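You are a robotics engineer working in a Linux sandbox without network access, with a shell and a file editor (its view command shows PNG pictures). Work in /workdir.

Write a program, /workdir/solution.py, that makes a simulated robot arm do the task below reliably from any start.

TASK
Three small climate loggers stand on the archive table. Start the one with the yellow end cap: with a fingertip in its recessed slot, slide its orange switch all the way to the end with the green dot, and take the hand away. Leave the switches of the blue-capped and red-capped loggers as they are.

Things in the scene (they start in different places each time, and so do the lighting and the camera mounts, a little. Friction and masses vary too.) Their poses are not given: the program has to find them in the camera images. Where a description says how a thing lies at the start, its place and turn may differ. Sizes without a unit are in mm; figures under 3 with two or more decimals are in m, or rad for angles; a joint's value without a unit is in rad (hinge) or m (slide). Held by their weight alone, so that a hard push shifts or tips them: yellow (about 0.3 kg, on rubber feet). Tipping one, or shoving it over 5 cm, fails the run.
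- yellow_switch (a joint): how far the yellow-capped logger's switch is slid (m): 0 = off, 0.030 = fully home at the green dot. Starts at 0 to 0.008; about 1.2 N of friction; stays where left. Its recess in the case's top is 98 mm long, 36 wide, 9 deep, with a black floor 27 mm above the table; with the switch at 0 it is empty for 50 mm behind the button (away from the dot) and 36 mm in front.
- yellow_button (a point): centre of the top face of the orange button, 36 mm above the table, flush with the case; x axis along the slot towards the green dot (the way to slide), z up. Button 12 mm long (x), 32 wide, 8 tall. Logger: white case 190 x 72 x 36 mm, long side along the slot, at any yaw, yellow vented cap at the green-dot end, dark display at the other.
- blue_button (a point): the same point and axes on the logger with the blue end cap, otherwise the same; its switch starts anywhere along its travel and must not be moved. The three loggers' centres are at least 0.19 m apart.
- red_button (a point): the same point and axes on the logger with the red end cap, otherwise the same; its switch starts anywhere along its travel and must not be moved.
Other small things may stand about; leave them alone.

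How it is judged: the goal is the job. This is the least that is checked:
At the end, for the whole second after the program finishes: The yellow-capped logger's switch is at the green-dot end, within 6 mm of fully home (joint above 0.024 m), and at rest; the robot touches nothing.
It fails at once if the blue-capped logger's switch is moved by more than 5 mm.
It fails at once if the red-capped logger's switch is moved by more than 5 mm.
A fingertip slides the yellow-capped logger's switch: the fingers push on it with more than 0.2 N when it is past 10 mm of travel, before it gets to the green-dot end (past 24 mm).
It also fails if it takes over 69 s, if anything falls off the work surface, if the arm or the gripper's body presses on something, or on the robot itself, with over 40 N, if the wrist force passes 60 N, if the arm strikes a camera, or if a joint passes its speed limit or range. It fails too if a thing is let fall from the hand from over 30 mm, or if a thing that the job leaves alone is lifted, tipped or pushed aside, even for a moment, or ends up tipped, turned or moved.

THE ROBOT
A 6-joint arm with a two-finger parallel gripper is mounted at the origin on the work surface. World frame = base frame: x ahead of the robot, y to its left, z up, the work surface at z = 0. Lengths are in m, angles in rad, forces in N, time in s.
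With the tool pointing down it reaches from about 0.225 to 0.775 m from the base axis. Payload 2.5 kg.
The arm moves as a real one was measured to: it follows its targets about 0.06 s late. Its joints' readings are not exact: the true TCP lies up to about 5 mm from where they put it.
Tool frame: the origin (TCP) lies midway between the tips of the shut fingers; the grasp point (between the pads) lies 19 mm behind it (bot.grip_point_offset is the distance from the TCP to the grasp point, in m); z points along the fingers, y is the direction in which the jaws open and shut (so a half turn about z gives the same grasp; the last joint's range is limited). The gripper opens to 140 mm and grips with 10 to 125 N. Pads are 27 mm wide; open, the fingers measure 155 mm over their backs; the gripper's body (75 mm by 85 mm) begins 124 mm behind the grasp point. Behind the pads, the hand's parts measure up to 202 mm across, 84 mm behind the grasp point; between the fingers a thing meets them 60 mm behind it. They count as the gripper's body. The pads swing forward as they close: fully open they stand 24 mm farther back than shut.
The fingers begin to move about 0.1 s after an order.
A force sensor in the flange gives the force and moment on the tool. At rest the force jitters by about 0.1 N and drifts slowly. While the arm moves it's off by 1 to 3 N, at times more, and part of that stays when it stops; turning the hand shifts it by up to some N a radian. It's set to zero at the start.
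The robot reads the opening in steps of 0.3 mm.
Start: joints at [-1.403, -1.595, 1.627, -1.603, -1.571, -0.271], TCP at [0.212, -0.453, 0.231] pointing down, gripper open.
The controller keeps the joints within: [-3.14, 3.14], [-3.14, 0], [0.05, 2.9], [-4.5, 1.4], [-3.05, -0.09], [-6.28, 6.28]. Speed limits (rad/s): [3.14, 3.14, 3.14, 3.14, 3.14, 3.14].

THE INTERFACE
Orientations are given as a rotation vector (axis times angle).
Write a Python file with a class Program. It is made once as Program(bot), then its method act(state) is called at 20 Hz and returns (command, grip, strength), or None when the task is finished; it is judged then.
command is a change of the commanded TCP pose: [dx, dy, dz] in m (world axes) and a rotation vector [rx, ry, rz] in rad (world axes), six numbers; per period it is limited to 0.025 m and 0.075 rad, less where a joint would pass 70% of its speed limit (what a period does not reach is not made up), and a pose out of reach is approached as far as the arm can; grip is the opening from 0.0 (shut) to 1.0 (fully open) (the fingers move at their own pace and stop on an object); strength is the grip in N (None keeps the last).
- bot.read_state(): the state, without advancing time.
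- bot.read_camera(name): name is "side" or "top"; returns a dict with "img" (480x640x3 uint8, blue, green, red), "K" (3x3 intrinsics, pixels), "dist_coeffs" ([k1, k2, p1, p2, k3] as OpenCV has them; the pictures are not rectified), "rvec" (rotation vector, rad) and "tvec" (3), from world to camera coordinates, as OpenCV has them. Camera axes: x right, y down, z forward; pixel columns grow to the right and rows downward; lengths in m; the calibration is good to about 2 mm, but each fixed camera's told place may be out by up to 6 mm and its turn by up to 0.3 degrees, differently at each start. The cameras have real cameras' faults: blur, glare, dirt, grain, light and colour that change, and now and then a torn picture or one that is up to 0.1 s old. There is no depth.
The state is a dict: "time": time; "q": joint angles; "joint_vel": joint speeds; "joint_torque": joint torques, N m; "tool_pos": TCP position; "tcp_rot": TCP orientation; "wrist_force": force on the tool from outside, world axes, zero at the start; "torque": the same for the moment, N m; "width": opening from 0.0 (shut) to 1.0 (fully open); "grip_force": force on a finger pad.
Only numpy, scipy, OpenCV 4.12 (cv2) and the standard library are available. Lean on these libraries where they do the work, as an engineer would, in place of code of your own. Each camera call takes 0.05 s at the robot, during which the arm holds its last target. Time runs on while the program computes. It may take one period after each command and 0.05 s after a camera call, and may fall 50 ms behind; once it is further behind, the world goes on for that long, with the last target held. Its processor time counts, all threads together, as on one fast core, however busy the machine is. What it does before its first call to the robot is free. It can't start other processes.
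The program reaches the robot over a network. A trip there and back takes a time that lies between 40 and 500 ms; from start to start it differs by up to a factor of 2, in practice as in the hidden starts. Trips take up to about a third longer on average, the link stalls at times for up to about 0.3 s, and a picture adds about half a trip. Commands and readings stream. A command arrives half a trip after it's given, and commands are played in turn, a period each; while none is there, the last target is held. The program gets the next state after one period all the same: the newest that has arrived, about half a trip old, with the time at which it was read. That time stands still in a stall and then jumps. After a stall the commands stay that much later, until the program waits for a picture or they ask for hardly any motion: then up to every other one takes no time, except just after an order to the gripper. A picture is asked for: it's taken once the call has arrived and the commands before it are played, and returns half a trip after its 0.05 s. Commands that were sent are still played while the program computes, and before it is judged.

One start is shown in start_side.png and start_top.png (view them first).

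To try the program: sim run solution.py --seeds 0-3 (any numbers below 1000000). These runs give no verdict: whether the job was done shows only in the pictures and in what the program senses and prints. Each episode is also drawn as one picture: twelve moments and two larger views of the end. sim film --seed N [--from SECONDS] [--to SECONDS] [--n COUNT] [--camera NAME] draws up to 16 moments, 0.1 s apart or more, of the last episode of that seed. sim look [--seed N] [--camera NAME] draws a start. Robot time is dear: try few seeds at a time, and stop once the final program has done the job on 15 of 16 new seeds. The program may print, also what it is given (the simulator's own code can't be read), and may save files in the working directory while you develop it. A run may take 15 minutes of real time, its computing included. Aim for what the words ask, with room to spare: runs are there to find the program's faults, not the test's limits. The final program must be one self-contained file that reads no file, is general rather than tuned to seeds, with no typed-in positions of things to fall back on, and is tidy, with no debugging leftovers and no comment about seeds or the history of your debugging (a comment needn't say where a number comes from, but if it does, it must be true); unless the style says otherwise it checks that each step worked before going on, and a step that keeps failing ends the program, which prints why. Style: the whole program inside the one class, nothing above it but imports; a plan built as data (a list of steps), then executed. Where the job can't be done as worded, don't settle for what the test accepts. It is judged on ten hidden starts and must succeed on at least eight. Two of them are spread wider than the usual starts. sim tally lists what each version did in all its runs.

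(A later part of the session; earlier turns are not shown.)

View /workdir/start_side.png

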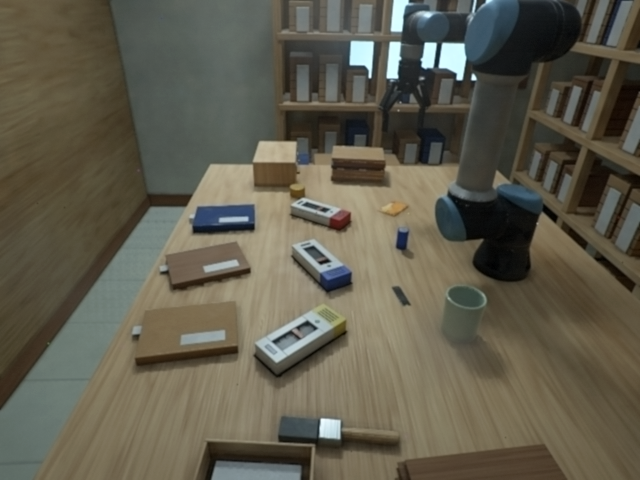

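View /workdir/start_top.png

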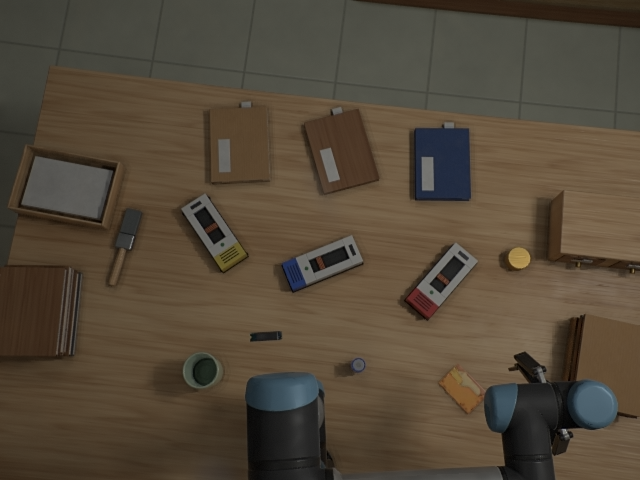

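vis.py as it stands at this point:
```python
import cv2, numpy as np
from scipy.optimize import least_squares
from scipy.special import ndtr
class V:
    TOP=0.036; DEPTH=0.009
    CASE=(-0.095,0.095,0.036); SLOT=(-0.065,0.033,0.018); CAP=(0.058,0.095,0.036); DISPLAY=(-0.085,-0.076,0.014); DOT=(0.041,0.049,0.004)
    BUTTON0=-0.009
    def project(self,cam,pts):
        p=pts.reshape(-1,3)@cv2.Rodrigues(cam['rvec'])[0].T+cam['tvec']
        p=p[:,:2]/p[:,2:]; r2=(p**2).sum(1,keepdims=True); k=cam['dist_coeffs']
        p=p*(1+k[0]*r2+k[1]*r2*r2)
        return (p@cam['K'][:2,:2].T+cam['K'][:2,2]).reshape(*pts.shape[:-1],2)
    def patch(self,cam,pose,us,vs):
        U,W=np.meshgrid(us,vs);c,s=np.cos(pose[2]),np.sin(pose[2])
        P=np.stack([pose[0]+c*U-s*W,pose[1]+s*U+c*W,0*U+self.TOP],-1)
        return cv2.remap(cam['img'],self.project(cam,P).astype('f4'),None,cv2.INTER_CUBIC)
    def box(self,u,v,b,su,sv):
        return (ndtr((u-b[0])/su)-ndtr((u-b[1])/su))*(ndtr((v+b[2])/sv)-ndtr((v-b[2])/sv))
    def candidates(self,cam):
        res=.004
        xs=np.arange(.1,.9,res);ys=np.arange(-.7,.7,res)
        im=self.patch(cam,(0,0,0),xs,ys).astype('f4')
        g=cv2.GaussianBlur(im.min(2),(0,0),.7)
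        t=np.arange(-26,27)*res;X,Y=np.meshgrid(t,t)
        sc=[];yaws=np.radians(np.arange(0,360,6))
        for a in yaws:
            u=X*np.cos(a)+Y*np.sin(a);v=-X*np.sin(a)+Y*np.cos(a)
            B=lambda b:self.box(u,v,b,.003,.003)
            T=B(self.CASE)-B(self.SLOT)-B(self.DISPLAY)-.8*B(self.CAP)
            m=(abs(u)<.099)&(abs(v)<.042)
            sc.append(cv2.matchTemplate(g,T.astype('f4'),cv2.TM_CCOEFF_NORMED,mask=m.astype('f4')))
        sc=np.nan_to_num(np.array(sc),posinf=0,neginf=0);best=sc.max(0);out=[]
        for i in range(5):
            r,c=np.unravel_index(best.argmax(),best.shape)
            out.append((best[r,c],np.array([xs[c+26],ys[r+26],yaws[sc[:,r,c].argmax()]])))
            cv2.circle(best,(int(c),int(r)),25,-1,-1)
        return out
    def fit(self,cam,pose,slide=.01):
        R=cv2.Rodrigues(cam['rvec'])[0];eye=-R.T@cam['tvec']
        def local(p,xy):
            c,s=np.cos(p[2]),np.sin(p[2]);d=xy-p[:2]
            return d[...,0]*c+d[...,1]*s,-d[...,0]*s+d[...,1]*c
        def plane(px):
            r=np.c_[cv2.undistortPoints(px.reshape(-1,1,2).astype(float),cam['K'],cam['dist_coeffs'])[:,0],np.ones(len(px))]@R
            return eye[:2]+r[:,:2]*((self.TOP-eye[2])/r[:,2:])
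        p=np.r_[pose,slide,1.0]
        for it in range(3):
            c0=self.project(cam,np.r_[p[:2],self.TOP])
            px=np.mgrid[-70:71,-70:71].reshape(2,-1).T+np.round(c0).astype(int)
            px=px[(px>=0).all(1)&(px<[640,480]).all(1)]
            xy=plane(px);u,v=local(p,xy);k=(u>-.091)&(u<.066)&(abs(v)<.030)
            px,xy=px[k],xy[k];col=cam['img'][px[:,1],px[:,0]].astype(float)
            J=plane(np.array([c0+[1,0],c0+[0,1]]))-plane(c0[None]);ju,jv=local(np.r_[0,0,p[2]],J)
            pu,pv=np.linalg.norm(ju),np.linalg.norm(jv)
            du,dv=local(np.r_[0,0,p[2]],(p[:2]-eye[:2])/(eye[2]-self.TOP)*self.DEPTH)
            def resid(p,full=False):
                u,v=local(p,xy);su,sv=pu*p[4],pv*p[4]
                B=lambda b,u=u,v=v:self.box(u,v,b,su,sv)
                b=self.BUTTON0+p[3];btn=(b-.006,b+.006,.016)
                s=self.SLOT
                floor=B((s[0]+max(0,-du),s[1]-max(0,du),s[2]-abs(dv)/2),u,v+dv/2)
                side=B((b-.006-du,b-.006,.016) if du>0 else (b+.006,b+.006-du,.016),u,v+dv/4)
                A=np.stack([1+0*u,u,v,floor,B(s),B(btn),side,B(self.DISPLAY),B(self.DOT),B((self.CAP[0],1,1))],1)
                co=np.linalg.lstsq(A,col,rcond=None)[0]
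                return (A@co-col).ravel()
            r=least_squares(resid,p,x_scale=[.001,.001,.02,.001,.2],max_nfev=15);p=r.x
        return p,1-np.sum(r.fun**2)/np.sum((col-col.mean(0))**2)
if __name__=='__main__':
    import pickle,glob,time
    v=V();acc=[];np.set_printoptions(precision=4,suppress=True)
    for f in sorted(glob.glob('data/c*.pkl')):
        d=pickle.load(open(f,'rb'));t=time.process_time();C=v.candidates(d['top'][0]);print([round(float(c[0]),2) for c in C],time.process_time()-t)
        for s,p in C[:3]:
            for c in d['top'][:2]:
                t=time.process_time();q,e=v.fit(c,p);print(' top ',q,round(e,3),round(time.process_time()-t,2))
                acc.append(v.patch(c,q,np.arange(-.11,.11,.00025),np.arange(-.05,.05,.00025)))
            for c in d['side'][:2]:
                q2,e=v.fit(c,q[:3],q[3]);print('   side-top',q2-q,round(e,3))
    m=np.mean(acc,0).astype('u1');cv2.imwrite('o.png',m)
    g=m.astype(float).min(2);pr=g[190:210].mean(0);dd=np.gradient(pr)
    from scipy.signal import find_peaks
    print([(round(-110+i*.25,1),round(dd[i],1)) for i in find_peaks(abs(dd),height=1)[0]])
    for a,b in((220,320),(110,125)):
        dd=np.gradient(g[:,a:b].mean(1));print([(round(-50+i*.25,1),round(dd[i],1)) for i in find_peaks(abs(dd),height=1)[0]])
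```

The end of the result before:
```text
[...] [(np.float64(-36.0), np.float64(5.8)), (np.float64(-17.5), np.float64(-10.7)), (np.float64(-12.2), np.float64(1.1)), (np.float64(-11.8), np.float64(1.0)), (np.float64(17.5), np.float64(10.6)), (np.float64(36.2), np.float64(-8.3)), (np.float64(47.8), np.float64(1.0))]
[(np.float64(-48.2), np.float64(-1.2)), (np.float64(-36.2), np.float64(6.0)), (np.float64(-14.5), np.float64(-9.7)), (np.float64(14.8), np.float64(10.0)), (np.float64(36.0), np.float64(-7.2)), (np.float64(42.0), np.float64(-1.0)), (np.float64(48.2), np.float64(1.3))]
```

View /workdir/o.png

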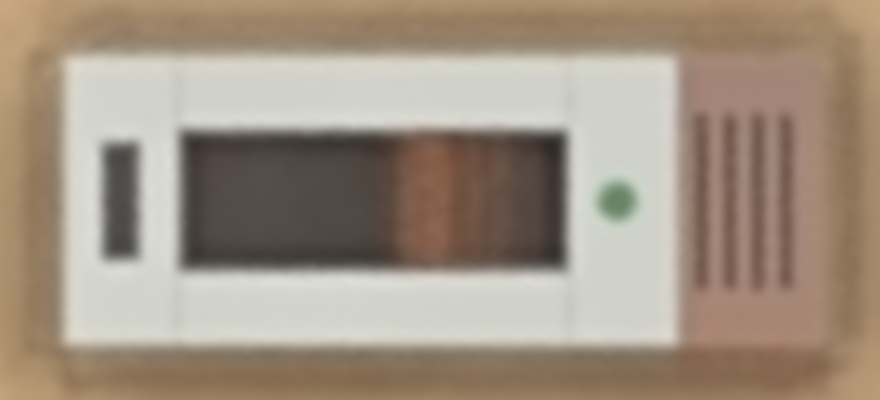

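```bash
cd /workdir; sed -i 's/SLOT=(-0.065,0.033,0.018); CAP=(0.058,0.095,0.036); DISPLAY=(-0.085,-0.076,0.014); DOT=(0.041,0.049,0.004)/SLOT=(-0.066,0.032,0.018); CAP=(0.0585,0.095,0.036); DISPLAY=(-0.0855,-0.076,0.015); DOT=(0.0395,0.048,0.0043)/; s/BUTTON0=-0.009/BUTTON0=-0.010/; s/B(btn),side,/B(btn)+.7*side,/; s/(u<.066)/(u<.062)/' vis.py
OMP_NUM_THREADS=1 python vis.py | awk 'NR%2==0' | head -30
python - <<'E'
s=open('vis.py').read().split("if __name__")[0]
s+='''
import pickle,time
from scipy.spatial.transform import Rotation as Ro
class Program(V):
    def __init__(s,bot):
        s.bot=bot;s.g=s.run();s.log=[];s.pics={};s.tag=''
    def act(s,st):
        s.st=st
        d=next(s.g,None)
        if d is None:
            pickle.dump((s.log,s.pics,s.p),open('data/e%d.pkl'%(time.time()*1000),'wb'));return None
        s.cmd=s.cmd+d[:3];s.log.append((s.tag,st,s.cmd.copy()))
        return d,0.,40
    def move(s,p,v,rot=np.zeros(3)):
        d=np.r_[p-s.cmd,rot];n=int(max(np.linalg.norm(d[:3])/v,np.linalg.norm(rot)/.8)*1.57*20)+2
        for w in np.diff(.5-.5*np.cos(np.linspace(0,np.pi,n+1))): yield d*w
    def wait(s,n):
        for i in range(n): yield np.zeros(6)
    def snap(s,k):
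        s.pics[k]=(s.bot.read_camera('top'),s.bot.read_camera('side'),s.bot.read_state())
    def run(s):
        s.cmd=s.st['tool_pos'].copy();home=s.cmd.copy()
        s.snap('a');top,side,_=s.pics['a']
        F=[s.fit(top,p)[0] for _,p in s.candidates(top)[:3]]
        def yel(p):
            b,g,r=s.patch(top,p,np.arange(.062,.09,.002),np.arange(-.03,.03,.002)).mean((0,1));return min(g,r)-b+(g-r)
        p=max(F,key=yel);q=s.fit(side,p[:3],p[3])[0];print(p,q);s.p=(p,q)
        c=np.array([.35*p[0]+.65*q[0],.7*p[1]+.3*q[1]]);ax=np.array([np.cos(p[2]),np.sin(p[2]),0])
        e=np.r_[c,0]+ax*(-.041+p[3]/2)
        x=Ro.from_rotvec(s.st['tcp_rot']).as_matrix()[:,0];a=(p[2]-np.arctan2(x[1],x[0])+np.pi/2)%np.pi-np.pi/2
        s.tag='move'
        yield from s.move(e+[0,0,.2],.3,np.array([0,0,a]))
        yield from s.move(e+[0,0,.046],.15)
        yield from s.wait(16)
        s.snap('b');s.tag='rest'
        yield from s.wait(14)
        f0=s.st['wrist_force'];s.tag='down'
        while s.st['wrist_force'][2]-f0[2]<2.5 and s.cmd[2]>.019:
            yield np.array([0,0,-.00015,0,0,0])
        z=s.st['tool_pos'][2];print('touch',z);s.tag='hold'
        yield from s.wait(14)
        s.tag='up'
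        yield from s.move(np.r_[s.cmd[:2],z+.003],.02)
        yield from s.wait(10)
        s.snap('c');s.tag='rest2'
        yield from s.wait(14)
        s.tag='push'
        for i in range(140): yield np.r_[ax*(.032+.0115-p[3]/2+.006)/140,0,0,0]
        yield from s.wait(14)
        s.tag='back'
        yield from s.move(s.cmd-ax*.005,.02)
        yield from s.move(np.r_[s.cmd[:2],.22],.15)
        yield from s.move(home,.3)
        s.snap('d');print(s.fit(s.pics['d'][0],p[:3],.028))
'''
open('exp.py','w').write(s)
E
sim run exp.py --seeds 2-3; ls pics
```

```text
 top  [ 0.5389 -0.2641  3.0703  0.0061  0.3041] 0.94 0.07
   side-top [-0.0018 -0.006   0.0095 -0.013   0.4998] 0.955
 top  [0.5081 0.2215 2.2497 0.0144 0.3011] 0.945 0.11
   side-top [-0.0011  0.0024  0.0017  0.0122  0.398 ] 0.967
 top  [ 0.5417 -0.0588  1.014   0.005   0.3307] 0.987 0.07
   side-top [-0.001  -0.002   0.0009 -0.0013  0.4471] 0.964
[0.92, 0.92, 0.9, 0.54, 0.51] 0.5886640730000001
 top  [ 0.5638  0.036   0.1902 -0.0158  0.293 ] 0.917 0.19
   side-top [-0.0054  0.0045 -0.0002  0.0079  0.5465] 0.944
 top  [ 0.5451 -0.2828  3.6055 -0.      0.3832] 0.979 0.08
   side-top [-0.0053  0.0077  0.0135  0.0075  0.3677] 0.943
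 top  [0.5793 0.2182 5.0228 0.0189 0.337 ] 0.919 0.11
   side-top [-0.0074  0.0025  0.006   0.0106  0.2923] 0.924
 top  [ 0.5244 -0.2854  5.7849  0.0188  0.3813] 0.979 0.09
   side-top [ 0.0004  0.0119 -0.0159  0.0202  0.3919] 0.943
 top  [ 0.5455 -0.0114  2.284   0.0122  0.3852] 0.978 0.06
   side-top [-0.0012  0.0088  0.0127 -0.0019  0.4021] 0.967
 top  [0.4934 0.2598 4.2516 0.0047 0.4062] 0.979 0.07
   side-top [-0.0006  0.0047  0.0051  0.0006  0.3019] 0.982
[0.93, 0.93, 0.9, 0.57, 0.55] 0.5879945929999995
 top  [0.5536 0.1079 2.9921 0.0063 0.3444] 0.986 0.07
   side-top [ 0.0061  0.0048 -0.0211 -0.0003  2.0518] 0.742
 top  [0.5372 0.332  2.3211 0.0137 0.4249] 0.983 0.07
   side-top [ 0.0051 -0.011  -0.0009  0.0164  0.3304] 0.926
 top  [ 0.4959 -0.2516  4.9534  0.0086  0.3609] 0.98 0.06
   side-top [ 0.0036 -0.0118 -0.0108  0.003   0.3168] 0.979
[(np.float64(-36.2), np.float64(5.7)), (np.float64(-17.5), np.float64(-10.7)), (np.float64(-12.5), np.float64(1.0)), (np.float64(-11.8), np.float64(1.0)), (np.float64(11.8), np.float64(-1.0)), (np.float64(17.5), np.float64(10.6)), (np.float64(36.2), np.float64(-8.4)), (np.float64(47.8), np.float64(1.0))]
seed 2: ran (40.5 s, 1.24 s of it while the program computed)
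  peaks (forces smoothed over 0.04 s; joint_speed as a share of its limit): {'wrist_N': 38.24, 'joint_speed': 0.37}
  printed:
    [0.49341915 0.2598156  4.25163597 0.00468458 0.40616017] [0.49278921 0.26454108 4.25611415 0.00512808 0.70929672]
    touch 0.028758464602919056
    (array([0.49589916, 0.25630271, 4.1857437 , 0.02965904, 6.21323664]), np.float64(0.677244846249885))
seed 3: ran (35.08 s, 1.1 s of it while the program computed)
  peaks (forces smoothed over 0.04 s; joint_speed as a share of its limit): {'wrist_N': 38.49, 'joint_speed': 0.4}
  printed:
    [ 0.54165596 -0.05878088  1.01399773  0.00497145  0.33065782] [ 0.54066456 -0.06070944  1.01503907  0.00373211  0.77475494]
    touch 0.02851788912049402
    (array([ 0.54501257, -0.05299864,  1.01726431,  0.01659386,  0.31096138]), np.float64(0.9551894182991973))
seed 2 drawn, picture: /workdir/pics/film_6_2.png
seed 3 drawn, picture: /workdir/pics/film_6_3.png
2 run
film_6_2.png
film_6_3.png
```

```bash
cd /workdir; cat > pl.py <<'E'
import pickle,glob,numpy as np,cv2,sys
from vis import V
v=V();np.set_printoptions(precision=2,suppress=True,linewidth=150)
rows=[]
for f in sorted(glob.glob('data/e*.pkl'))[-2:]:
    log,pics,(p,q)=pickle.load(open(f,'rb'));ax=np.array([np.cos(p[2]),np.sin(p[2]),0]);ay=np.cross([0,0,1],ax)
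    M=np.array([ax,ay,[0,0,1]]);o=np.r_[p[:2],0];print(f)
    for i,(t,st,c) in enumerate(log):
        if (t in('hold','up') or t=='down' and c[2]<.030 or i%4==0) and t!='move' and (t!='back' or c[2]<.04):
            print(t,round(st['time'],2),M@(c-o)*1e3,M@(st['tool_pos']-o)*1e3,M@st['wrist_force'],round(st['width'],3))
    r=[]
    for k,j in(('b',1),('c',1),('c',0),('d',0)):
        c=pics[k][j];u=v.project(c,np.r_[p[:2],.07]).astype(int)
        r.append(cv2.resize(c['img'][u[1]-55:u[1]+55,u[0]-55:u[0]+55],None,fx=4,fy=4,interpolation=cv2.INTER_CUBIC))
    rows.append(np.hstack(r))
cv2.imwrite('o.png',np.vstack(rows))
E
python pl.py
```

View /workdir/o.png

View /workdir/pics/film_6_2.png

```text
data/e1799213520657.pkl
rest 8.47 [-39.35   0.24  46.  ] [-39.35   0.25  46.  ] [-1.59 -0.8  -0.26] 0.0
rest 8.64 [-39.35   0.24  46.  ] [-39.35   0.25  46.  ] [-1.66 -0.45 -0.21] 0.0
rest 8.85 [-39.35   0.24  46.  ] [-39.35   0.25  45.99] [-1.65 -0.89 -0.31] 0.0
down 9.03 [-39.35   0.24  45.7 ] [-39.34   0.24  46.  ] [-1.3  -0.56 -0.71] 0.0
down 9.24 [-39.35   0.24  45.1 ] [-39.35   0.25  46.  ] [-1.54 -0.64 -0.49] 0.0
down 9.44 [-39.35   0.24  44.5 ] [-39.35   0.24  46.  ] [-1.37 -0.76 -0.48] 0.0
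down 9.62 [-39.35   0.24  43.9 ] [-39.35   0.24  45.6 ] [-0.99 -0.83 -0.29] 0.0
down 9.83 [-39.35   0.24  43.3 ] [-39.35   0.25  44.96] [-1.38 -0.96 -0.33] 0.0
down 9.95 [-39.35   0.24  42.7 ] [-39.36   0.25  44.61] [-1.31 -1.09  0.09] 0.0
down 10.22 [-39.35   0.24  42.1 ] [-39.35   0.24  43.82] [-1.   -1.2  -0.06] 0.0
down 10.47 [-39.35   0.24  41.5 ] [-39.35   0.25  43.09] [-1.59 -0.26 -0.75] 0.0
down 10.67 [-39.35   0.24  40.9 ] [-39.35   0.25  42.49] [-1.54 -0.91 -0.84] 0.0
down 10.82 [-39.35   0.24  40.3 ] [-39.35   0.26  42.1 ] [-1.23 -1.05 -0.63] 0.0
down 10.97 [-39.35   0.24  39.7 ] [-39.35   0.25  41.72] [-1.11 -0.74 -0.67] 0.0
down 11.23 [-39.35   0.24  39.1 ] [-39.36   0.24  40.92] [-1.73 -1.13 -0.57] 0.0
down 11.45 [-39.35   0.24  38.5 ] [-39.36   0.25  40.26] [-1.03 -0.41 -1.15] 0.0
down 11.64 [-39.35   0.24  37.9 ] [-39.35   0.25  39.69] [-1.28 -0.61 -1.19] 0.0
down 11.88 [-39.35   0.24  37.3 ] [-39.35   0.25  38.98] [-1.43 -0.81 -1.18] 0.0
down 12.07 [-39.35   0.24  36.7 ] [-39.35   0.25  38.39] [-1.49 -1.09 -1.42] 0.0
down 12.27 [-39.35   0.24  36.1 ] [-39.36   0.25  37.82] [-1.32 -0.75 -0.91] 0.0
down 12.44 [-39.35   0.24  35.5 ] [-39.36   0.25  37.29] [-1.39 -1.1  -0.88] 0.0
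down 12.67 [-39.35   0.24  34.9 ] [-39.35   0.25  36.62] [-1.19 -0.76 -1.22] 0.0
down 12.79 [-39.35   0.24  34.3 ] [-39.35   0.25  36.25] [-1.4  -0.67 -0.58] 0.0
down 13.0 [-39.35   0.24  33.7 ] [-39.36   0.25  35.61] [-1.16 -0.7  -1.44] 0.0
down 13.23 [-39.35   0.24  33.1 ] [-39.35   0.24  34.92] [-1.49 -0.78 -1.26] 0.0
down 13.43 [-39.35   0.24  32.5 ] [-39.36   0.24  34.35] [-1.3  -0.48 -1.05] 0.0
down 13.66 [-39.35   0.24  31.9 ] [-39.35   0.25  33.64] [-0.49 -0.91 -1.09] 0.0
down 13.82 [-39.35   0.24  31.3 ] [-39.35   0.25  33.14] [-1.29 -1.13 -0.63] 0.0
down 14.06 [-39.35   0.24  30.7 ] [-39.36   0.25  32.44] [-1.16 -0.13 -0.48] 0.0
down 14.24 [-39.35   0.24  30.1 ] [-39.36   0.25  31.89] [-0.74 -0.62 -1.1 ] 0.0
down 14.3 [-39.35   0.24  29.95] [-39.35   0.26  31.71] [-0.79 -0.78 -0.9 ] 0.0
down 14.35 [-39.35   0.24  29.8 ] [-39.35   0.25  31.57] [-0.97 -1.2  -0.99] 0.0
down 14.4 [-39.35   0.24  29.65] [-39.36   0.25  31.42] [-1.21 -1.1  -1.1 ] 0.0
down 14.42 [-39.35   0.24  29.5 ] [-39.35   0.25  31.37] [-1.16 -1.06 -0.67] 0.0
down 14.47 [-39.35   0.24  29.35] [-39.36   0.24  31.22] [-1.   -0.89 -0.82] 0.0
down 14.52 [-39.35   0.24  29.2 ] [-39.35   0.25  31.07] [-1.13 -0.6  -0.87] 0.0
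down 14.57 [-39.35   0.24  29.05] [-39.35   0.25  30.91] [-1.12 -0.6  -1.14] 0.0
down 14.58 [-39.35   0.24  28.9 ] [-39.35   0.25  30.87] [-1.2  -0.45 -0.81] 0.0
down 14.6 [-39.35   0.24  28.75] [-39.36   0.25  30.82] [-1.41 -0.13 -1.03] 0.0
down 14.65 [-39.35   0.24  28.6 ] [-39.35   0.25  30.67] [-1.55 -0.35 -1.14] 0.0
down 14.7 [-39.35   0.24  28.45] [-39.35   0.25  30.51] [-1.1   0.18 -0.99] 0.0
down 14.88 [-39.35   0.24  28.3 ] [-39.35   0.26  29.99] [-1.4  -0.25 -1.04] 0.0
down 14.91 [-39.35   0.24  28.15] [-39.35   0.25  29.9 ] [-1.44 -0.14 -1.  ] 0.0
down 14.93 [-39.35   0.24  28.  ] [-39.35   0.26  29.81] [-1.54 -0.23 -0.89] 0.0
down 14.93 [-39.35   0.24  27.85] [-39.35   0.26  29.81] [-1.54 -0.23 -0.89] 0.0
down 14.93 [-39.35   0.24  27.7 ] [-39.35   0.26  29.81] [-1.54 -0.23 -0.89] 0.0
down 14.93 [-39.35   0.24  27.55] [-39.35   0.26  29.81] [-1.54 -0.23 -0.89] 0.0
down 15.07 [-39.35   0.24  27.4 ] [-39.35   0.25  29.39] [-2.22 -0.55 -1.13] 0.0
down 15.12 [-39.35   0.24  27.25] [-39.35   0.25  29.28] [-1.8  -0.77 -1.1 ] 0.0
down 15.17 [-39.35   0.24  27.1 ] [-39.36   0.25  29.11] [-1.38 -0.52 -0.73] 0.0
down 15.22 [-39.35   0.24  26.95] [-39.35   0.25  28.97] [-1.85 -0.67 -0.65] 0.0
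down 15.31 [-39.35   0.24  26.8 ] [-39.35   0.26  28.75] [-1.55 -0.47 -0.94] 0.0
down 15.36 [-39.35   0.24  26.65] [-39.36   0.26  28.73] [-1.65 -0.57 -0.54] 0.0
down 15.47 [-39.35   0.24  26.5 ] [-39.36   0.2   28.56] [-1.8   0.33  2.45] 0.0
hold 15.53 [-39.35   0.24  26.5 ] [-39.36   0.16  28.52] [-1.86  1.16  4.9 ] 0.0
hold 15.57 [-39.35   0.24  26.5 ] [-39.35   0.15  28.48] [-2.28  2.06  7.08] 0.0
hold 15.62 [-39.35   0.24  26.5 ] [-39.34   0.11  28.45] [-2.14  3.13 10.16] 0.0
hold 15.68 [-39.35   0.24  26.5 ] [-39.34   0.09  28.4 ] [-2.26  4.24 12.47] 0.0
hold 15.72 [-39.35   0.24  26.5 ] [-39.34   0.07  28.37] [-2.68  5.13 14.78] 0.0
hold 15.78 [-39.35   0.24  26.5 ] [-39.34   0.04  28.34] [-2.55  6.24 17.52] 0.0
hold 15.82 [-39.35   0.24  26.5 ] [-39.33   0.02  28.3 ] [-3.21  6.96 20.33] 0.0
hold 15.88 [-39.35   0.24  26.5 ] [-39.33   0.    28.27] [-3.41  8.35 22.62] 0.0
hold 15.93 [-39.35   0.24  26.5 ] [-39.33  -0.02  28.24] [-3.57  9.53 25.49] 0.0
hold 15.97 [-39.35   0.24  26.5 ] [-39.33  -0.03  28.21] [-3.82 10.5  28.07] 0.0
hold 16.02 [-39.35   0.24  26.5 ] [-39.33  -0.06  28.18] [-4.59 12.11 30.46] 0.0
hold 16.07 [-39.35   0.24  26.5 ] [-39.33  -0.07  28.14] [-4.37 13.23 32.7 ] 0.0
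hold 16.12 [-39.35   0.24  26.5 ] [-39.33  -0.09  28.12] [-4.74 13.7  35.02] 0.0
hold 16.18 [-39.35   0.24  26.5 ] [-39.33  -0.09  28.12] [-4.74 13.66 34.54] 0.0
up 16.23 [-39.35   0.24  26.65] [-39.34  -0.11  28.14] [-4.81 14.01 34.31] 0.0
up 16.23 [-39.35   0.24  27.09] [-39.34  -0.11  28.14] [-4.81 14.01 34.31] 0.0
up 16.27 [-39.35   0.24  27.75] [-39.33  -0.11  28.13] [-4.71 13.83 34.57] 0.0
up 16.32 [-39.35   0.24  28.57] [-39.33  -0.1   28.13] [-4.64 14.03 34.48] 0.0
up 16.37 [-39.35   0.24  29.44] [-39.32  -0.1   28.13] [-4.68 13.93 34.31] 0.0
up 16.46 [-39.35   0.24  30.26] [-39.33  -0.11  28.13] [-4.68 13.9  34.32] 0.0
up 16.51 [-39.35   0.24  30.93] [-39.33  -0.1   28.13] [-4.83 13.56 33.99] 0.0
up 16.57 [-39.35   0.24  31.37] [-39.33  -0.1   28.13] [-4.54 13.82 34.45] 0.0
up 16.62 [-39.35   0.24  31.52] [-39.34  -0.1   28.13] [-4.87 13.87 34.31] 0.0
up 16.67 [-39.35   0.24  31.52] [-39.32  -0.09  28.16] [-4.65 13.03 32.35] 0.0
up 16.73 [-39.35   0.24  31.52] [-39.33   0.    28.25] [-4.12  9.6  23.6 ] 0.0
up 16.77 [-39.35   0.24  31.52] [-39.34   0.08  28.43] [-3.21  4.81 11.49] 0.0
up 16.82 [-39.35   0.24  31.52] [-39.34   0.2   28.63] [-2.02 -0.58 -0.82] 0.0
up 16.88 [-39.35   0.24  31.52] [-39.32   0.15  28.76] [-1.69 -0.99 -1.15] 0.0
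up 16.91 [-39.35   0.24  31.52] [-39.34   0.2   28.79] [-1.23 -0.72 -1.14] 0.0
up 16.96 [-39.35   0.24  31.52] [-39.36   0.3   29.23] [-0.98 -0.54 -0.45] 0.0
up 17.01 [-39.35   0.24  31.52] [-39.36   0.27  29.99] [-1.04 -0.87 -0.3 ] 0.0
up 17.04 [-39.35   0.24  31.52] [-39.35   0.24  30.5 ] [-0.93 -0.89 -0.37] 0.0
up 17.07 [-39.35   0.24  31.52] [-39.34   0.24  30.82] [-0.8  -0.93 -0.62] 0.0
rest2 18.44 [-39.35   0.24  31.52] [-39.35   0.26  31.52] [-0.37 -1.01 -0.35] 0.0
rest2 18.62 [-39.35   0.24  31.52] [-39.35   0.25  31.51] [-0.24 -1.45 -0.25] 0.0
rest2 18.82 [-39.35   0.24  31.52] [-39.35   0.25  31.52] [-0.55 -1.56 -0.7 ] 0.0
push 19.07 [-39.01   0.24  31.52] [-39.35   0.25  31.52] [-0.29 -1.59 -0.77] 0.0
push 19.25 [-37.67   0.24  31.52] [-39.34   0.24  31.53] [-0.33 -1.68 -0.43] 0.0
push 19.46 [-36.32   0.24  31.52] [-39.35   0.25  31.51] [-0.4  -1.49 -0.55] 0.0
push 19.6 [-34.98   0.24  31.52] [-38.73   0.25  31.52] [-1.11 -1.5  -0.65] 0.0
push 19.75 [-33.64   0.24  31.52] [-37.72   0.24  31.52] [-0.79 -1.41 -0.14] 0.0
push 20.07 [-32.29   0.24  31.52] [-35.53   0.24  31.53] [-0.4  -0.43 -0.72] 0.0
push 20.26 [-30.95   0.24  31.52] [-34.33   0.26  31.51] [-2.1  -0.87 -0.61] 0.0
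push 20.48 [-29.61   0.24  31.52] [-32.9    0.25  31.52] [-1.45 -0.63 -1.55] 0.0
push 20.67 [-28.26   0.24  31.52] [-31.95   0.26  31.51] [-1.65 -1.06 -1.05] 0.0
push 20.88 [-26.92   0.24  31.52] [-30.78   0.25  31.52] [-1.01 -1.2  -1.24] 0.0
push 21.07 [-25.58   0.24  31.52] [-29.49   0.25  31.52] [-1.41 -0.93 -0.91] 0.0
push 21.21 [-24.23   0.24  31.52] [-28.59   0.26  31.51] [-1.27 -1.42 -1.  ] 0.0
push 21.44 [-22.89   0.24  31.52] [-27.02   0.25  31.52] [-1.59 -1.48 -0.58] 0.0
push 21.62 [-21.55   0.24  31.52] [-25.8    0.26  31.52] [-1.89 -1.2  -0.56] 0.0
push 21.82 [-20.2    0.24  31.52] [-24.56   0.25  31.52] [-2.35 -1.19  0.43] 0.0
push 22.02 [-18.86   0.24  31.52] [-23.32   0.24  31.52] [-2.23 -0.84 -0.77] 0.0
push 22.22 [-17.52   0.24  31.52] [-21.98   0.23  31.52] [-3.04 -0.9  -0.57] 0.0
push 22.48 [-16.17   0.24  31.52] [-20.25   0.23  31.52] [-2.58 -0.46 -0.15] 0.0
push 22.62 [-14.83   0.24  31.52] [-19.3    0.22  31.53] [-2.81 -1.25 -0.22] 0.0
push 22.8 [-13.49   0.24  31.52] [-18.07   0.22  31.53] [-2.52 -1.32 -0.55] 0.0
push 23.01 [-12.14   0.24  31.52] [-16.66   0.22  31.53] [-2.35 -2.32 -0.53] 0.0
push 23.27 [-10.8    0.24  31.52] [-14.94   0.19  31.54] [-1.84 -1.61 -0.59] 0.0
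push 23.44 [-9.46  0.24 31.52] [-13.76   0.19  31.53] [-2.14 -1.95 -1.03] 0.0
push 23.68 [-8.12  0.24 31.52] [-12.18   0.19  31.54] [-2.22 -1.28 -0.86] 0.0
push 23.81 [-6.77  0.24 31.52] [-11.3    0.18  31.54] [-2.4  -0.89 -0.57] 0.0
push 24.02 [-5.43  0.24 31.52] [-9.9   0.19 31.53] [-2.18 -1.38 -0.2 ] -0.0
push 24.23 [-4.09  0.24 31.52] [-8.5   0.17 31.54] [-2.91 -0.58 -0.7 ] -0.0
push 24.46 [-2.74  0.24 31.52] [-6.93  0.17 31.54] [-2.44 -1.01 -0.59] -0.0
push 24.68 [-1.4   0.24 31.52] [-5.48  0.15 31.56] [-2.37 -1.97 -0.76] -0.0
push 24.79 [-0.06  0.24 31.52] [-4.7   0.16 31.55] [-3.02 -1.22 -1.06] -0.0
push 25.0 [ 1.29  0.24 31.52] [-3.3   0.15 31.55] [-2.2  -1.14 -0.79] -0.0
push 25.23 [ 2.63  0.24 31.52] [-1.73  0.14 31.55] [-1.68 -1.15 -1.02] -0.0
push 25.48 [ 3.97  0.24 31.52] [-0.11  0.13 31.56] [-2.49 -2.05 -0.51] -0.0
push 25.67 [ 5.32  0.24 31.52] [ 1.13  0.16 31.54] [-3.44 -1.57 -0.26] 0.0
push 25.85 [ 6.66  0.24 31.52] [ 2.35  0.19 31.55] [-3.5  -1.91  0.2 ] 0.0
push 26.07 [ 7.67  0.24 31.52] [ 3.85  0.19 31.55] [-3.43 -0.86 -0.82] 0.0
push 26.22 [ 7.67  0.24 31.52] [ 4.8   0.17 31.55] [-2.66 -1.01 -0.78] 0.0
push 26.35 [ 7.67  0.24 31.52] [ 5.7   0.18 31.56] [-2.86 -0.59 -0.46] 0.0
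push 26.63 [ 7.67  0.24 31.52] [ 7.42  0.18 31.56] [-2.63 -1.17 -0.15] 0.0
back 26.88 [ 6.42  0.24 31.52] [ 7.43  0.18 31.56] [-2.65 -1.09 -0.15] 0.0
back 27.08 [ 3.25  0.24 31.52] [ 7.43  0.18 31.56] [-3.2  -1.36 -0.04] 0.0
back 27.26 [ 2.67  0.24 32.62] [ 7.27  0.15 31.57] [-1.44 -1.38 -1.32] 0.0
data/e1799213523157.pkl
rest 9.38 [-39.75  -1.    46.  ] [-39.7   -1.04  45.91] [ 1.88 -0.35 -0.11] 0.0
rest 11.32 [-39.75  -1.    46.  ] [-39.74  -0.99  46.01] [ 2.25 -0.39  0.09] 0.0
rest 11.52 [-39.75  -1.    46.  ] [-39.74  -1.    45.99] [ 2.14 -0.17 -0.04] 0.0
rest 11.61 [-39.75  -1.    46.  ] [-39.74  -1.    46.  ] [ 2.03 -0.64  0.17] 0.0
down 12.0 [-39.75  -1.    45.55] [-39.74  -1.    46.  ] [ 2.07 -0.11  0.04] 0.0
down 12.17 [-39.75  -1.    44.95] [-39.75  -1.    46.  ] [ 1.89 -0.46 -0.11] 0.0
down 12.35 [-39.75  -1.    44.35] [-39.75  -0.99  46.01] [ 2.21  0.1  -0.01] 0.0
down 12.59 [-39.75  -1.    43.75] [-39.74  -0.99  45.65] [ 2.59 -0.23 -0.33] 0.0
down 12.79 [-39.75  -1.    43.15] [-39.74  -1.    45.05] [ 2.31 -0.47  0.09] 0.0
down 13.0 [-39.75  -1.    42.55] [-39.75  -1.01  44.52] [ 2.38 -0.08  0.12] 0.0
down 13.2 [-39.75  -1.    41.95] [-39.75  -1.    43.91] [ 2.22 -0.54  0.01] 0.0
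down 13.34 [-39.75  -1.    41.35] [-39.74  -1.    43.49] [ 2.26 -0.28  0.26] 0.0
down 13.53 [-39.75  -1.    40.75] [-39.75  -1.    42.92] [ 2.17 -0.97  0.2 ] 0.0
down 13.69 [-39.75  -1.    40.15] [-39.75  -1.01  42.44] [ 1.79 -0.15  0.09] 0.0
down 13.89 [-39.75  -1.    39.55] [-39.74  -1.    41.84] [ 1.83  0.05 -0.18] 0.0
down 14.19 [-39.75  -1.    38.95] [-39.74  -1.    40.94] [ 1.36 -0.02  0.03] 0.0
down 14.39 [-39.75  -1.    38.35] [-39.74  -0.99  40.53] [ 1.31  0.06 -0.05] 0.0
down 14.59 [-39.75  -1.    37.75] [-39.74  -1.    39.94] [ 0.74 -0.33  0.03] 0.0
down 14.8 [-39.75  -1.    37.15] [-39.75  -0.99  39.33] [ 1.27 -0.43 -0.56] 0.0
down 14.97 [-39.75  -1.    36.55] [-39.74  -1.    38.78] [ 1.52 -0.22 -0.15] 0.0
down 15.15 [-39.75  -1.    35.95] [-39.75  -1.    38.32] [ 1.15 -1.12  0.32] 0.0
down 15.35 [-39.75  -1.    35.35] [-39.74  -1.    37.71] [ 1.1  -1.11 -0.22] 0.0
down 15.57 [-39.75  -1.    34.75] [-39.74  -1.    37.05] [ 0.96 -1.23  0.79] 0.0
down 15.78 [-39.75  -1.    34.15] [-39.74  -1.    36.44] [ 1.04 -0.72  0.24] 0.0
down 15.87 [-39.75  -1.    33.55] [-39.74  -1.    36.17] [ 0.63 -1.44  0.62] 0.0
down 16.07 [-39.75  -1.    32.95] [-39.73  -1.    35.56] [ 1.07 -1.26  1.07] 0.0
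down 16.28 [-39.75  -1.    32.35] [-39.73  -1.    34.9 ] [ 1.15 -0.19  0.33] 0.0
down 16.57 [-39.75  -1.    31.75] [-39.74  -1.    34.04] [ 1.14 -0.28  0.61] 0.0
down 16.77 [-39.75  -1.    31.15] [-39.74  -1.    33.44] [ 1.74 -0.41 -0.09] 0.0
down 17.0 [-39.75  -1.    30.55] [-39.74  -1.01  32.76] [ 2.1   0.07 -0.25] 0.0
down 17.19 [-39.75  -1.    29.95] [-39.75  -1.    32.38] [ 2.03 -0.49 -0.31] 0.0
down 17.19 [-39.75  -1.    29.8 ] [-39.75  -1.    32.38] [ 2.03 -0.49 -0.31] 0.0
down 17.27 [-39.75  -1.    29.65] [-39.74  -1.    32.12] [ 1.81 -0.41 -0.42] 0.0
down 17.3 [-39.75  -1.    29.5 ] [-39.74  -1.    32.04] [ 1.79 -0.55 -0.37] 0.0
down 17.35 [-39.75  -1.    29.35] [-39.74  -1.    31.89] [ 1.33 -0.65 -0.13] 0.0
down 17.4 [-39.75  -1.    29.2 ] [-39.74  -1.    31.74] [ 1.76 -0.8  -0.46] 0.0
down 17.45 [-39.75  -1.    29.05] [-39.74  -0.98  31.6 ] [ 1.56 -0.44 -0.76] 0.0
down 17.5 [-39.75  -1.    28.9 ] [-39.74  -1.    31.44] [ 1.74  0.01 -0.88] 0.0
down 17.57 [-39.75  -1.    28.75] [-39.74  -1.01  31.24] [ 1.63 -0.3  -0.67] 0.0
down 17.62 [-39.75  -1.    28.6 ] [-39.74  -1.    31.09] [ 1.89 -0.16 -0.28] 0.0
down 17.67 [-39.75  -1.    28.45] [-39.74  -1.    30.93] [ 1.93 -0.31 -0.69] 0.0
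down 17.72 [-39.75  -1.    28.3 ] [-39.74  -1.    30.8 ] [ 1.82 -0.16 -0.42] 0.0
down 17.76 [-39.75  -1.    28.15] [-39.73  -1.    30.66] [ 1.45 -0.06 -0.32] 0.0
down 17.79 [-39.75  -1.    28.  ] [-39.74  -1.01  30.57] [ 2.   -0.57 -0.17] 0.0
down 17.84 [-39.75  -1.    27.85] [-39.74  -1.01  30.42] [ 1.64 -0.53 -0.01] 0.0
down 17.89 [-39.75  -1.    27.7 ] [-39.75  -1.01  30.26] [ 1.64 -0.67 -0.51] 0.0
down 17.94 [-39.75  -1.    27.55] [-39.74  -1.    30.12] [ 1.93 -0.49 -0.23] 0.0
down 17.99 [-39.75  -1.    27.4 ] [-39.74  -1.01  29.96] [ 1.88 -0.63  0.03] 0.0
down 18.05 [-39.75  -1.    27.25] [-39.74  -1.    29.79] [ 1.7  -0.11  0.18] 0.0
down 18.1 [-39.75  -1.    27.1 ] [-39.74  -1.01  29.64] [ 1.49 -0.47  0.05] 0.0
down 18.15 [-39.75  -1.    26.95] [-39.74  -1.01  29.48] [ 1.59 -0.35 -0.15] 0.0
down 18.2 [-39.75  -1.    26.8 ] [-39.75  -1.    29.35] [ 1.51 -0.37  0.66] 0.0
down 18.28 [-39.75  -1.    26.65] [-39.74  -1.    29.1 ] [ 1.   -0.37  0.82] 0.0
down 18.33 [-39.75  -1.    26.5 ] [-39.74  -1.    28.95] [ 1.04 -0.5   0.49] 0.0
down 18.38 [-39.75  -1.    26.35] [-39.75  -0.99  28.81] [ 1.49 -0.3   2.58] -0.0
hold 18.43 [-39.75  -1.    26.35] [-39.76  -0.94  28.76] [ 2.22 -1.53  4.85] -0.0
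hold 18.48 [-39.75  -1.    26.35] [-39.77  -0.94  28.72] [ 2.79 -2.34  5.99] -0.0
hold 18.52 [-39.75  -1.    26.35] [-39.78  -0.92  28.7 ] [ 3.3  -2.92  7.9 ] -0.0
hold 18.57 [-39.75  -1.    26.35] [-39.79  -0.9   28.67] [ 4.04 -3.36  9.95] 0.0
hold 18.62 [-39.75  -1.    26.35] [-39.8   -0.87  28.62] [ 5.23 -4.19 12.06] 0.0
hold 18.67 [-39.75  -1.    26.35] [-39.81  -0.86  28.59] [ 5.51 -4.49 14.29] 0.0
hold 18.75 [-39.75  -1.    26.35] [-39.82  -0.84  28.55] [ 7.24 -5.5  17.65] 0.0
hold 18.8 [-39.75  -1.    26.35] [-39.84  -0.82  28.53] [ 7.69 -6.19 19.96] 0.0
hold 18.85 [-39.75  -1.    26.35] [-39.84  -0.81  28.49] [ 8.51 -6.79 21.96] 0.0
hold 18.9 [-39.75  -1.    26.35] [-39.86  -0.79  28.47] [ 9.14 -7.72 24.02] 0.0
hold 18.95 [-39.75  -1.    26.35] [-39.86  -0.78  28.43] [ 9.63 -8.4  26.14] 0.0
hold 18.97 [-39.75  -1.    26.35] [-39.87  -0.77  28.42] [ 9.86 -8.63 26.93] 0.0
hold 18.97 [-39.75  -1.    26.35] [-39.87  -0.77  28.42] [ 9.86 -8.63 26.93] 0.0
hold 18.97 [-39.75  -1.    26.35] [-39.87  -0.77  28.42] [ 9.86 -8.63 26.93] 0.0
up 19.12 [-39.75  -1.    26.48] [-39.89  -0.73  28.33] [ 12.63 -10.69  33.4 ] 0.0
up 19.17 [-39.75  -1.    26.87] [-39.9   -0.72  28.3 ] [ 13.5  -11.46  35.63] 0.0
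up 19.2 [-39.75  -1.    27.46] [-39.91  -0.71  28.3 ] [ 13.47 -11.61  35.53] 0.0
up 19.2 [-39.75  -1.    28.22] [-39.91  -0.71  28.3 ] [ 13.47 -11.61  35.53] 0.0
up 19.2 [-39.75  -1.    29.05] [-39.91  -0.71  28.3 ] [ 13.47 -11.61  35.53] 0.0
up 19.25 [-39.75  -1.    29.89] [-39.91  -0.72  28.31] [ 13.25 -11.54  35.02] 0.0
up 19.3 [-39.75  -1.    30.64] [-39.91  -0.72  28.31] [ 13.15 -11.22  34.9 ] 0.0
up 19.35 [-39.75  -1.    31.24] [-39.91  -0.71  28.32] [ 13.44 -11.28  34.83] 0.0
up 19.4 [-39.75  -1.    31.63] [-39.9   -0.72  28.31] [ 13.23 -11.14  35.01] 0.0
up 19.57 [-39.75  -1.    31.76] [-39.92  -0.71  28.32] [ 12.96 -11.57  34.66] 0.0
up 19.62 [-39.75  -1.    31.76] [-39.91  -0.71  28.32] [ 13.44 -11.53  34.43] 0.0
up 19.68 [-39.75  -1.    31.76] [-39.91  -0.72  28.31] [ 13.36 -11.43  34.64] 0.0
up 19.68 [-39.75  -1.    31.76] [-39.9   -0.71  28.31] [ 13.26 -11.45  34.84] 0.0
up 19.73 [-39.75  -1.    31.76] [-39.91  -0.71  28.32] [ 13.32 -11.17  34.51] 0.0
up 19.78 [-39.75  -1.    31.76] [-39.89  -0.73  28.35] [ 12.32 -10.61  31.88] 0.0
up 19.83 [-39.75  -1.    31.76] [-39.84  -0.79  28.43] [10.4  -8.88 25.21] 0.0
up 19.88 [-39.75  -1.    31.76] [-39.81  -0.85  28.58] [ 7.14 -6.44 15.89] 0.0
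up 19.93 [-39.75  -1.    31.76] [-39.78  -0.92  28.72] [ 3.7  -3.55  6.05] 0.0
up 19.98 [-39.75  -1.    31.76] [-39.77  -0.99  28.96] [ 0.94 -0.62 -0.36] -0.0
up 20.02 [-39.75  -1.    31.76] [-39.75  -1.    29.52] [ 1.09 -0.64 -0.08] -0.0
rest2 21.9 [-39.75  -1.    31.76] [-39.75  -0.99  31.77] [ 1.75 -0.87 -1.03] -0.0
rest2 22.11 [-39.75  -1.    31.76] [-39.75  -1.    31.77] [ 1.7  -1.03 -1.03] -0.0
rest2 22.31 [-39.75  -1.    31.76] [-39.74  -1.    31.76] [ 1.54 -0.69 -0.81] -0.0
rest2 22.49 [-39.75  -1.    31.76] [-39.74  -1.01  31.76] [ 1.89 -0.8  -0.6 ] -0.0
push 22.58 [-38.4   -1.    31.76] [-39.74  -1.01  31.76] [ 1.63 -0.74 -0.74] -0.0
push 22.78 [-37.05  -1.    31.76] [-39.75  -1.01  31.76] [ 2.05 -1.07 -0.75] -0.0
push 23.03 [-35.7   -1.    31.76] [-39.74  -1.    31.76] [ 1.78 -0.57 -0.92] -0.0
push 23.23 [-34.36  -1.    31.76] [-39.67  -0.96  31.77] [ 1.5  -0.6  -0.62] -0.0
push 23.48 [-33.01  -1.    31.76] [-38.04  -1.    31.75] [ 2.1  -0.68 -0.  ] -0.0
push 23.7 [-31.66  -1.    31.76] [-36.58  -1.    31.76] [ 1.66 -0.76  0.43] -0.0
push 23.91 [-30.31  -1.    31.76] [-35.19  -1.    31.77] [ 1.7  -0.73  1.04] -0.0
push 24.08 [-28.97  -1.    31.76] [-34.    -1.    31.76] [ 1.13 -0.36  0.92] -0.0
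push 24.23 [-27.62  -1.    31.76] [-32.98  -1.    31.76] [0.71 0.3  0.76] -0.0
push 24.37 [-26.27  -1.    31.76] [-32.09  -1.    31.76] [1.61 0.05 0.28] -0.0
push 24.68 [-24.92  -1.    31.76] [-29.95  -1.01  31.75] [1.63 0.14 0.04] -0.0
push 24.85 [-23.58  -1.    31.76] [-28.83  -1.    31.75] [ 2.   -0.39  0.25] -0.0
push 25.06 [-22.23  -1.    31.76] [-27.43  -1.    31.76] [ 1.75 -0.2  -0.4 ] -0.0
push 25.2 [-20.88  -1.    31.76] [-26.48  -1.    31.76] [ 1.18 -0.15 -0.96] -0.0
push 25.36 [-19.54  -1.    31.76] [-25.41  -1.01  31.76] [ 1.65 -0.61 -1.11] -0.0
push 25.7 [-18.19  -1.    31.76] [-23.46  -1.    31.76] [ 1.84 -0.86  0.25] -0.0
push 25.9 [-16.84  -1.    31.76] [-22.16  -1.    31.76] [ 1.72  0.24 -0.01] -0.0
push 26.09 [-15.49  -1.    31.76] [-20.86  -1.    31.75] [1.69 0.32 0.39] -0.0
push 26.16 [-14.15  -1.    31.76] [-20.41  -1.    31.76] [ 1.89  0.11 -0.1 ] -0.0
push 26.34 [-12.8   -1.    31.76] [-19.18  -1.    31.76] [ 2.22 -0.31 -0.77] -0.0
push 26.71 [-11.45  -1.    31.76] [-16.71  -1.    31.76] [ 2.81 -0.33 -0.62] -0.0
push 26.91 [-10.1   -1.    31.76] [-15.47  -1.02  31.78] [ 1.53 -0.43 -0.07] -0.0
push 27.11 [-8.76 -1.   31.76] [-14.13  -1.03  31.76] [ 1.25 -0.6  -0.85] -0.0
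push 27.29 [-7.41 -1.   31.76] [-12.88  -1.03  31.76] [ 0.99 -0.66 -0.64] -0.0
push 27.49 [-6.06 -1.   31.76] [-11.54  -1.04  31.76] [ 0.96  0.09 -0.73] -0.0
push 27.6 [-4.71 -1.   31.76] [-10.8   -1.03  31.76] [ 1.44 -0.36 -0.56] -0.0
push 27.73 [-3.37 -1.   31.76] [-9.96 -1.03 31.76] [ 0.25 -0.46 -0.01] -0.0
push 28.02 [-2.02 -1.   31.76] [-7.94 -1.04 31.76] [-0.05 -0.19 -0.73] -0.0
push 28.26 [-0.67 -1.   31.76] [-6.36 -1.04 31.75] [ 0.43 -0.14 -0.55] -0.0
push 28.48 [ 0.68 -1.   31.76] [-4.84 -1.03 31.76] [-0.15 -0.01 -0.62] -0.0
push 28.68 [ 2.02 -1.   31.76] [-3.49 -1.04 31.75] [ 0.5   1.02 -0.77] -0.0
push 28.85 [ 3.37 -1.   31.76] [-2.37 -1.04 31.74] [0.21 0.5  0.22] -0.0
push 29.03 [ 4.72 -1.   31.76] [-1.14 -1.05 31.74] [ 0.63 -0.23 -1.17] -0.0
push 29.21 [ 6.06 -1.   31.76] [ 0.05 -1.04 31.74] [ 1.51  0.11 -0.48] -0.0
push 29.5 [ 7.41 -1.   31.76] [ 2.02 -1.05 31.74] [ 0.87 -0.36 -0.1 ] -0.0
push 29.7 [ 7.41 -1.   31.76] [ 3.37 -1.05 31.73] [ 0.52 -0.36 -0.85] -0.0
push 29.85 [ 7.41 -1.   31.76] [ 4.38 -1.05 31.73] [ 1.03 -0.84 -0.88] -0.0
push 30.09 [ 7.41 -1.   31.76] [ 6.01 -1.06 31.73] [ 1.26 -0.54 -1.14] -0.0
back 30.31 [ 6.83 -1.   31.76] [ 7.32 -1.05 31.74] [ 1.09 -0.37 -0.79] -0.0
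back 30.48 [ 3.66 -1.   31.76] [ 7.34 -1.04 31.73] [ 0.74 -0.64 -0.62] 0.0
back 30.52 [ 2.41 -1.   32.03] [ 7.35 -1.05 31.73] [ 0.69 -0.68 -0.53] 0.0
back 30.88 [ 2.41 -1.   38.58] [ 7.32 -1.06 31.73] [ 0.94 -0.74 -0.13] 0.0
```

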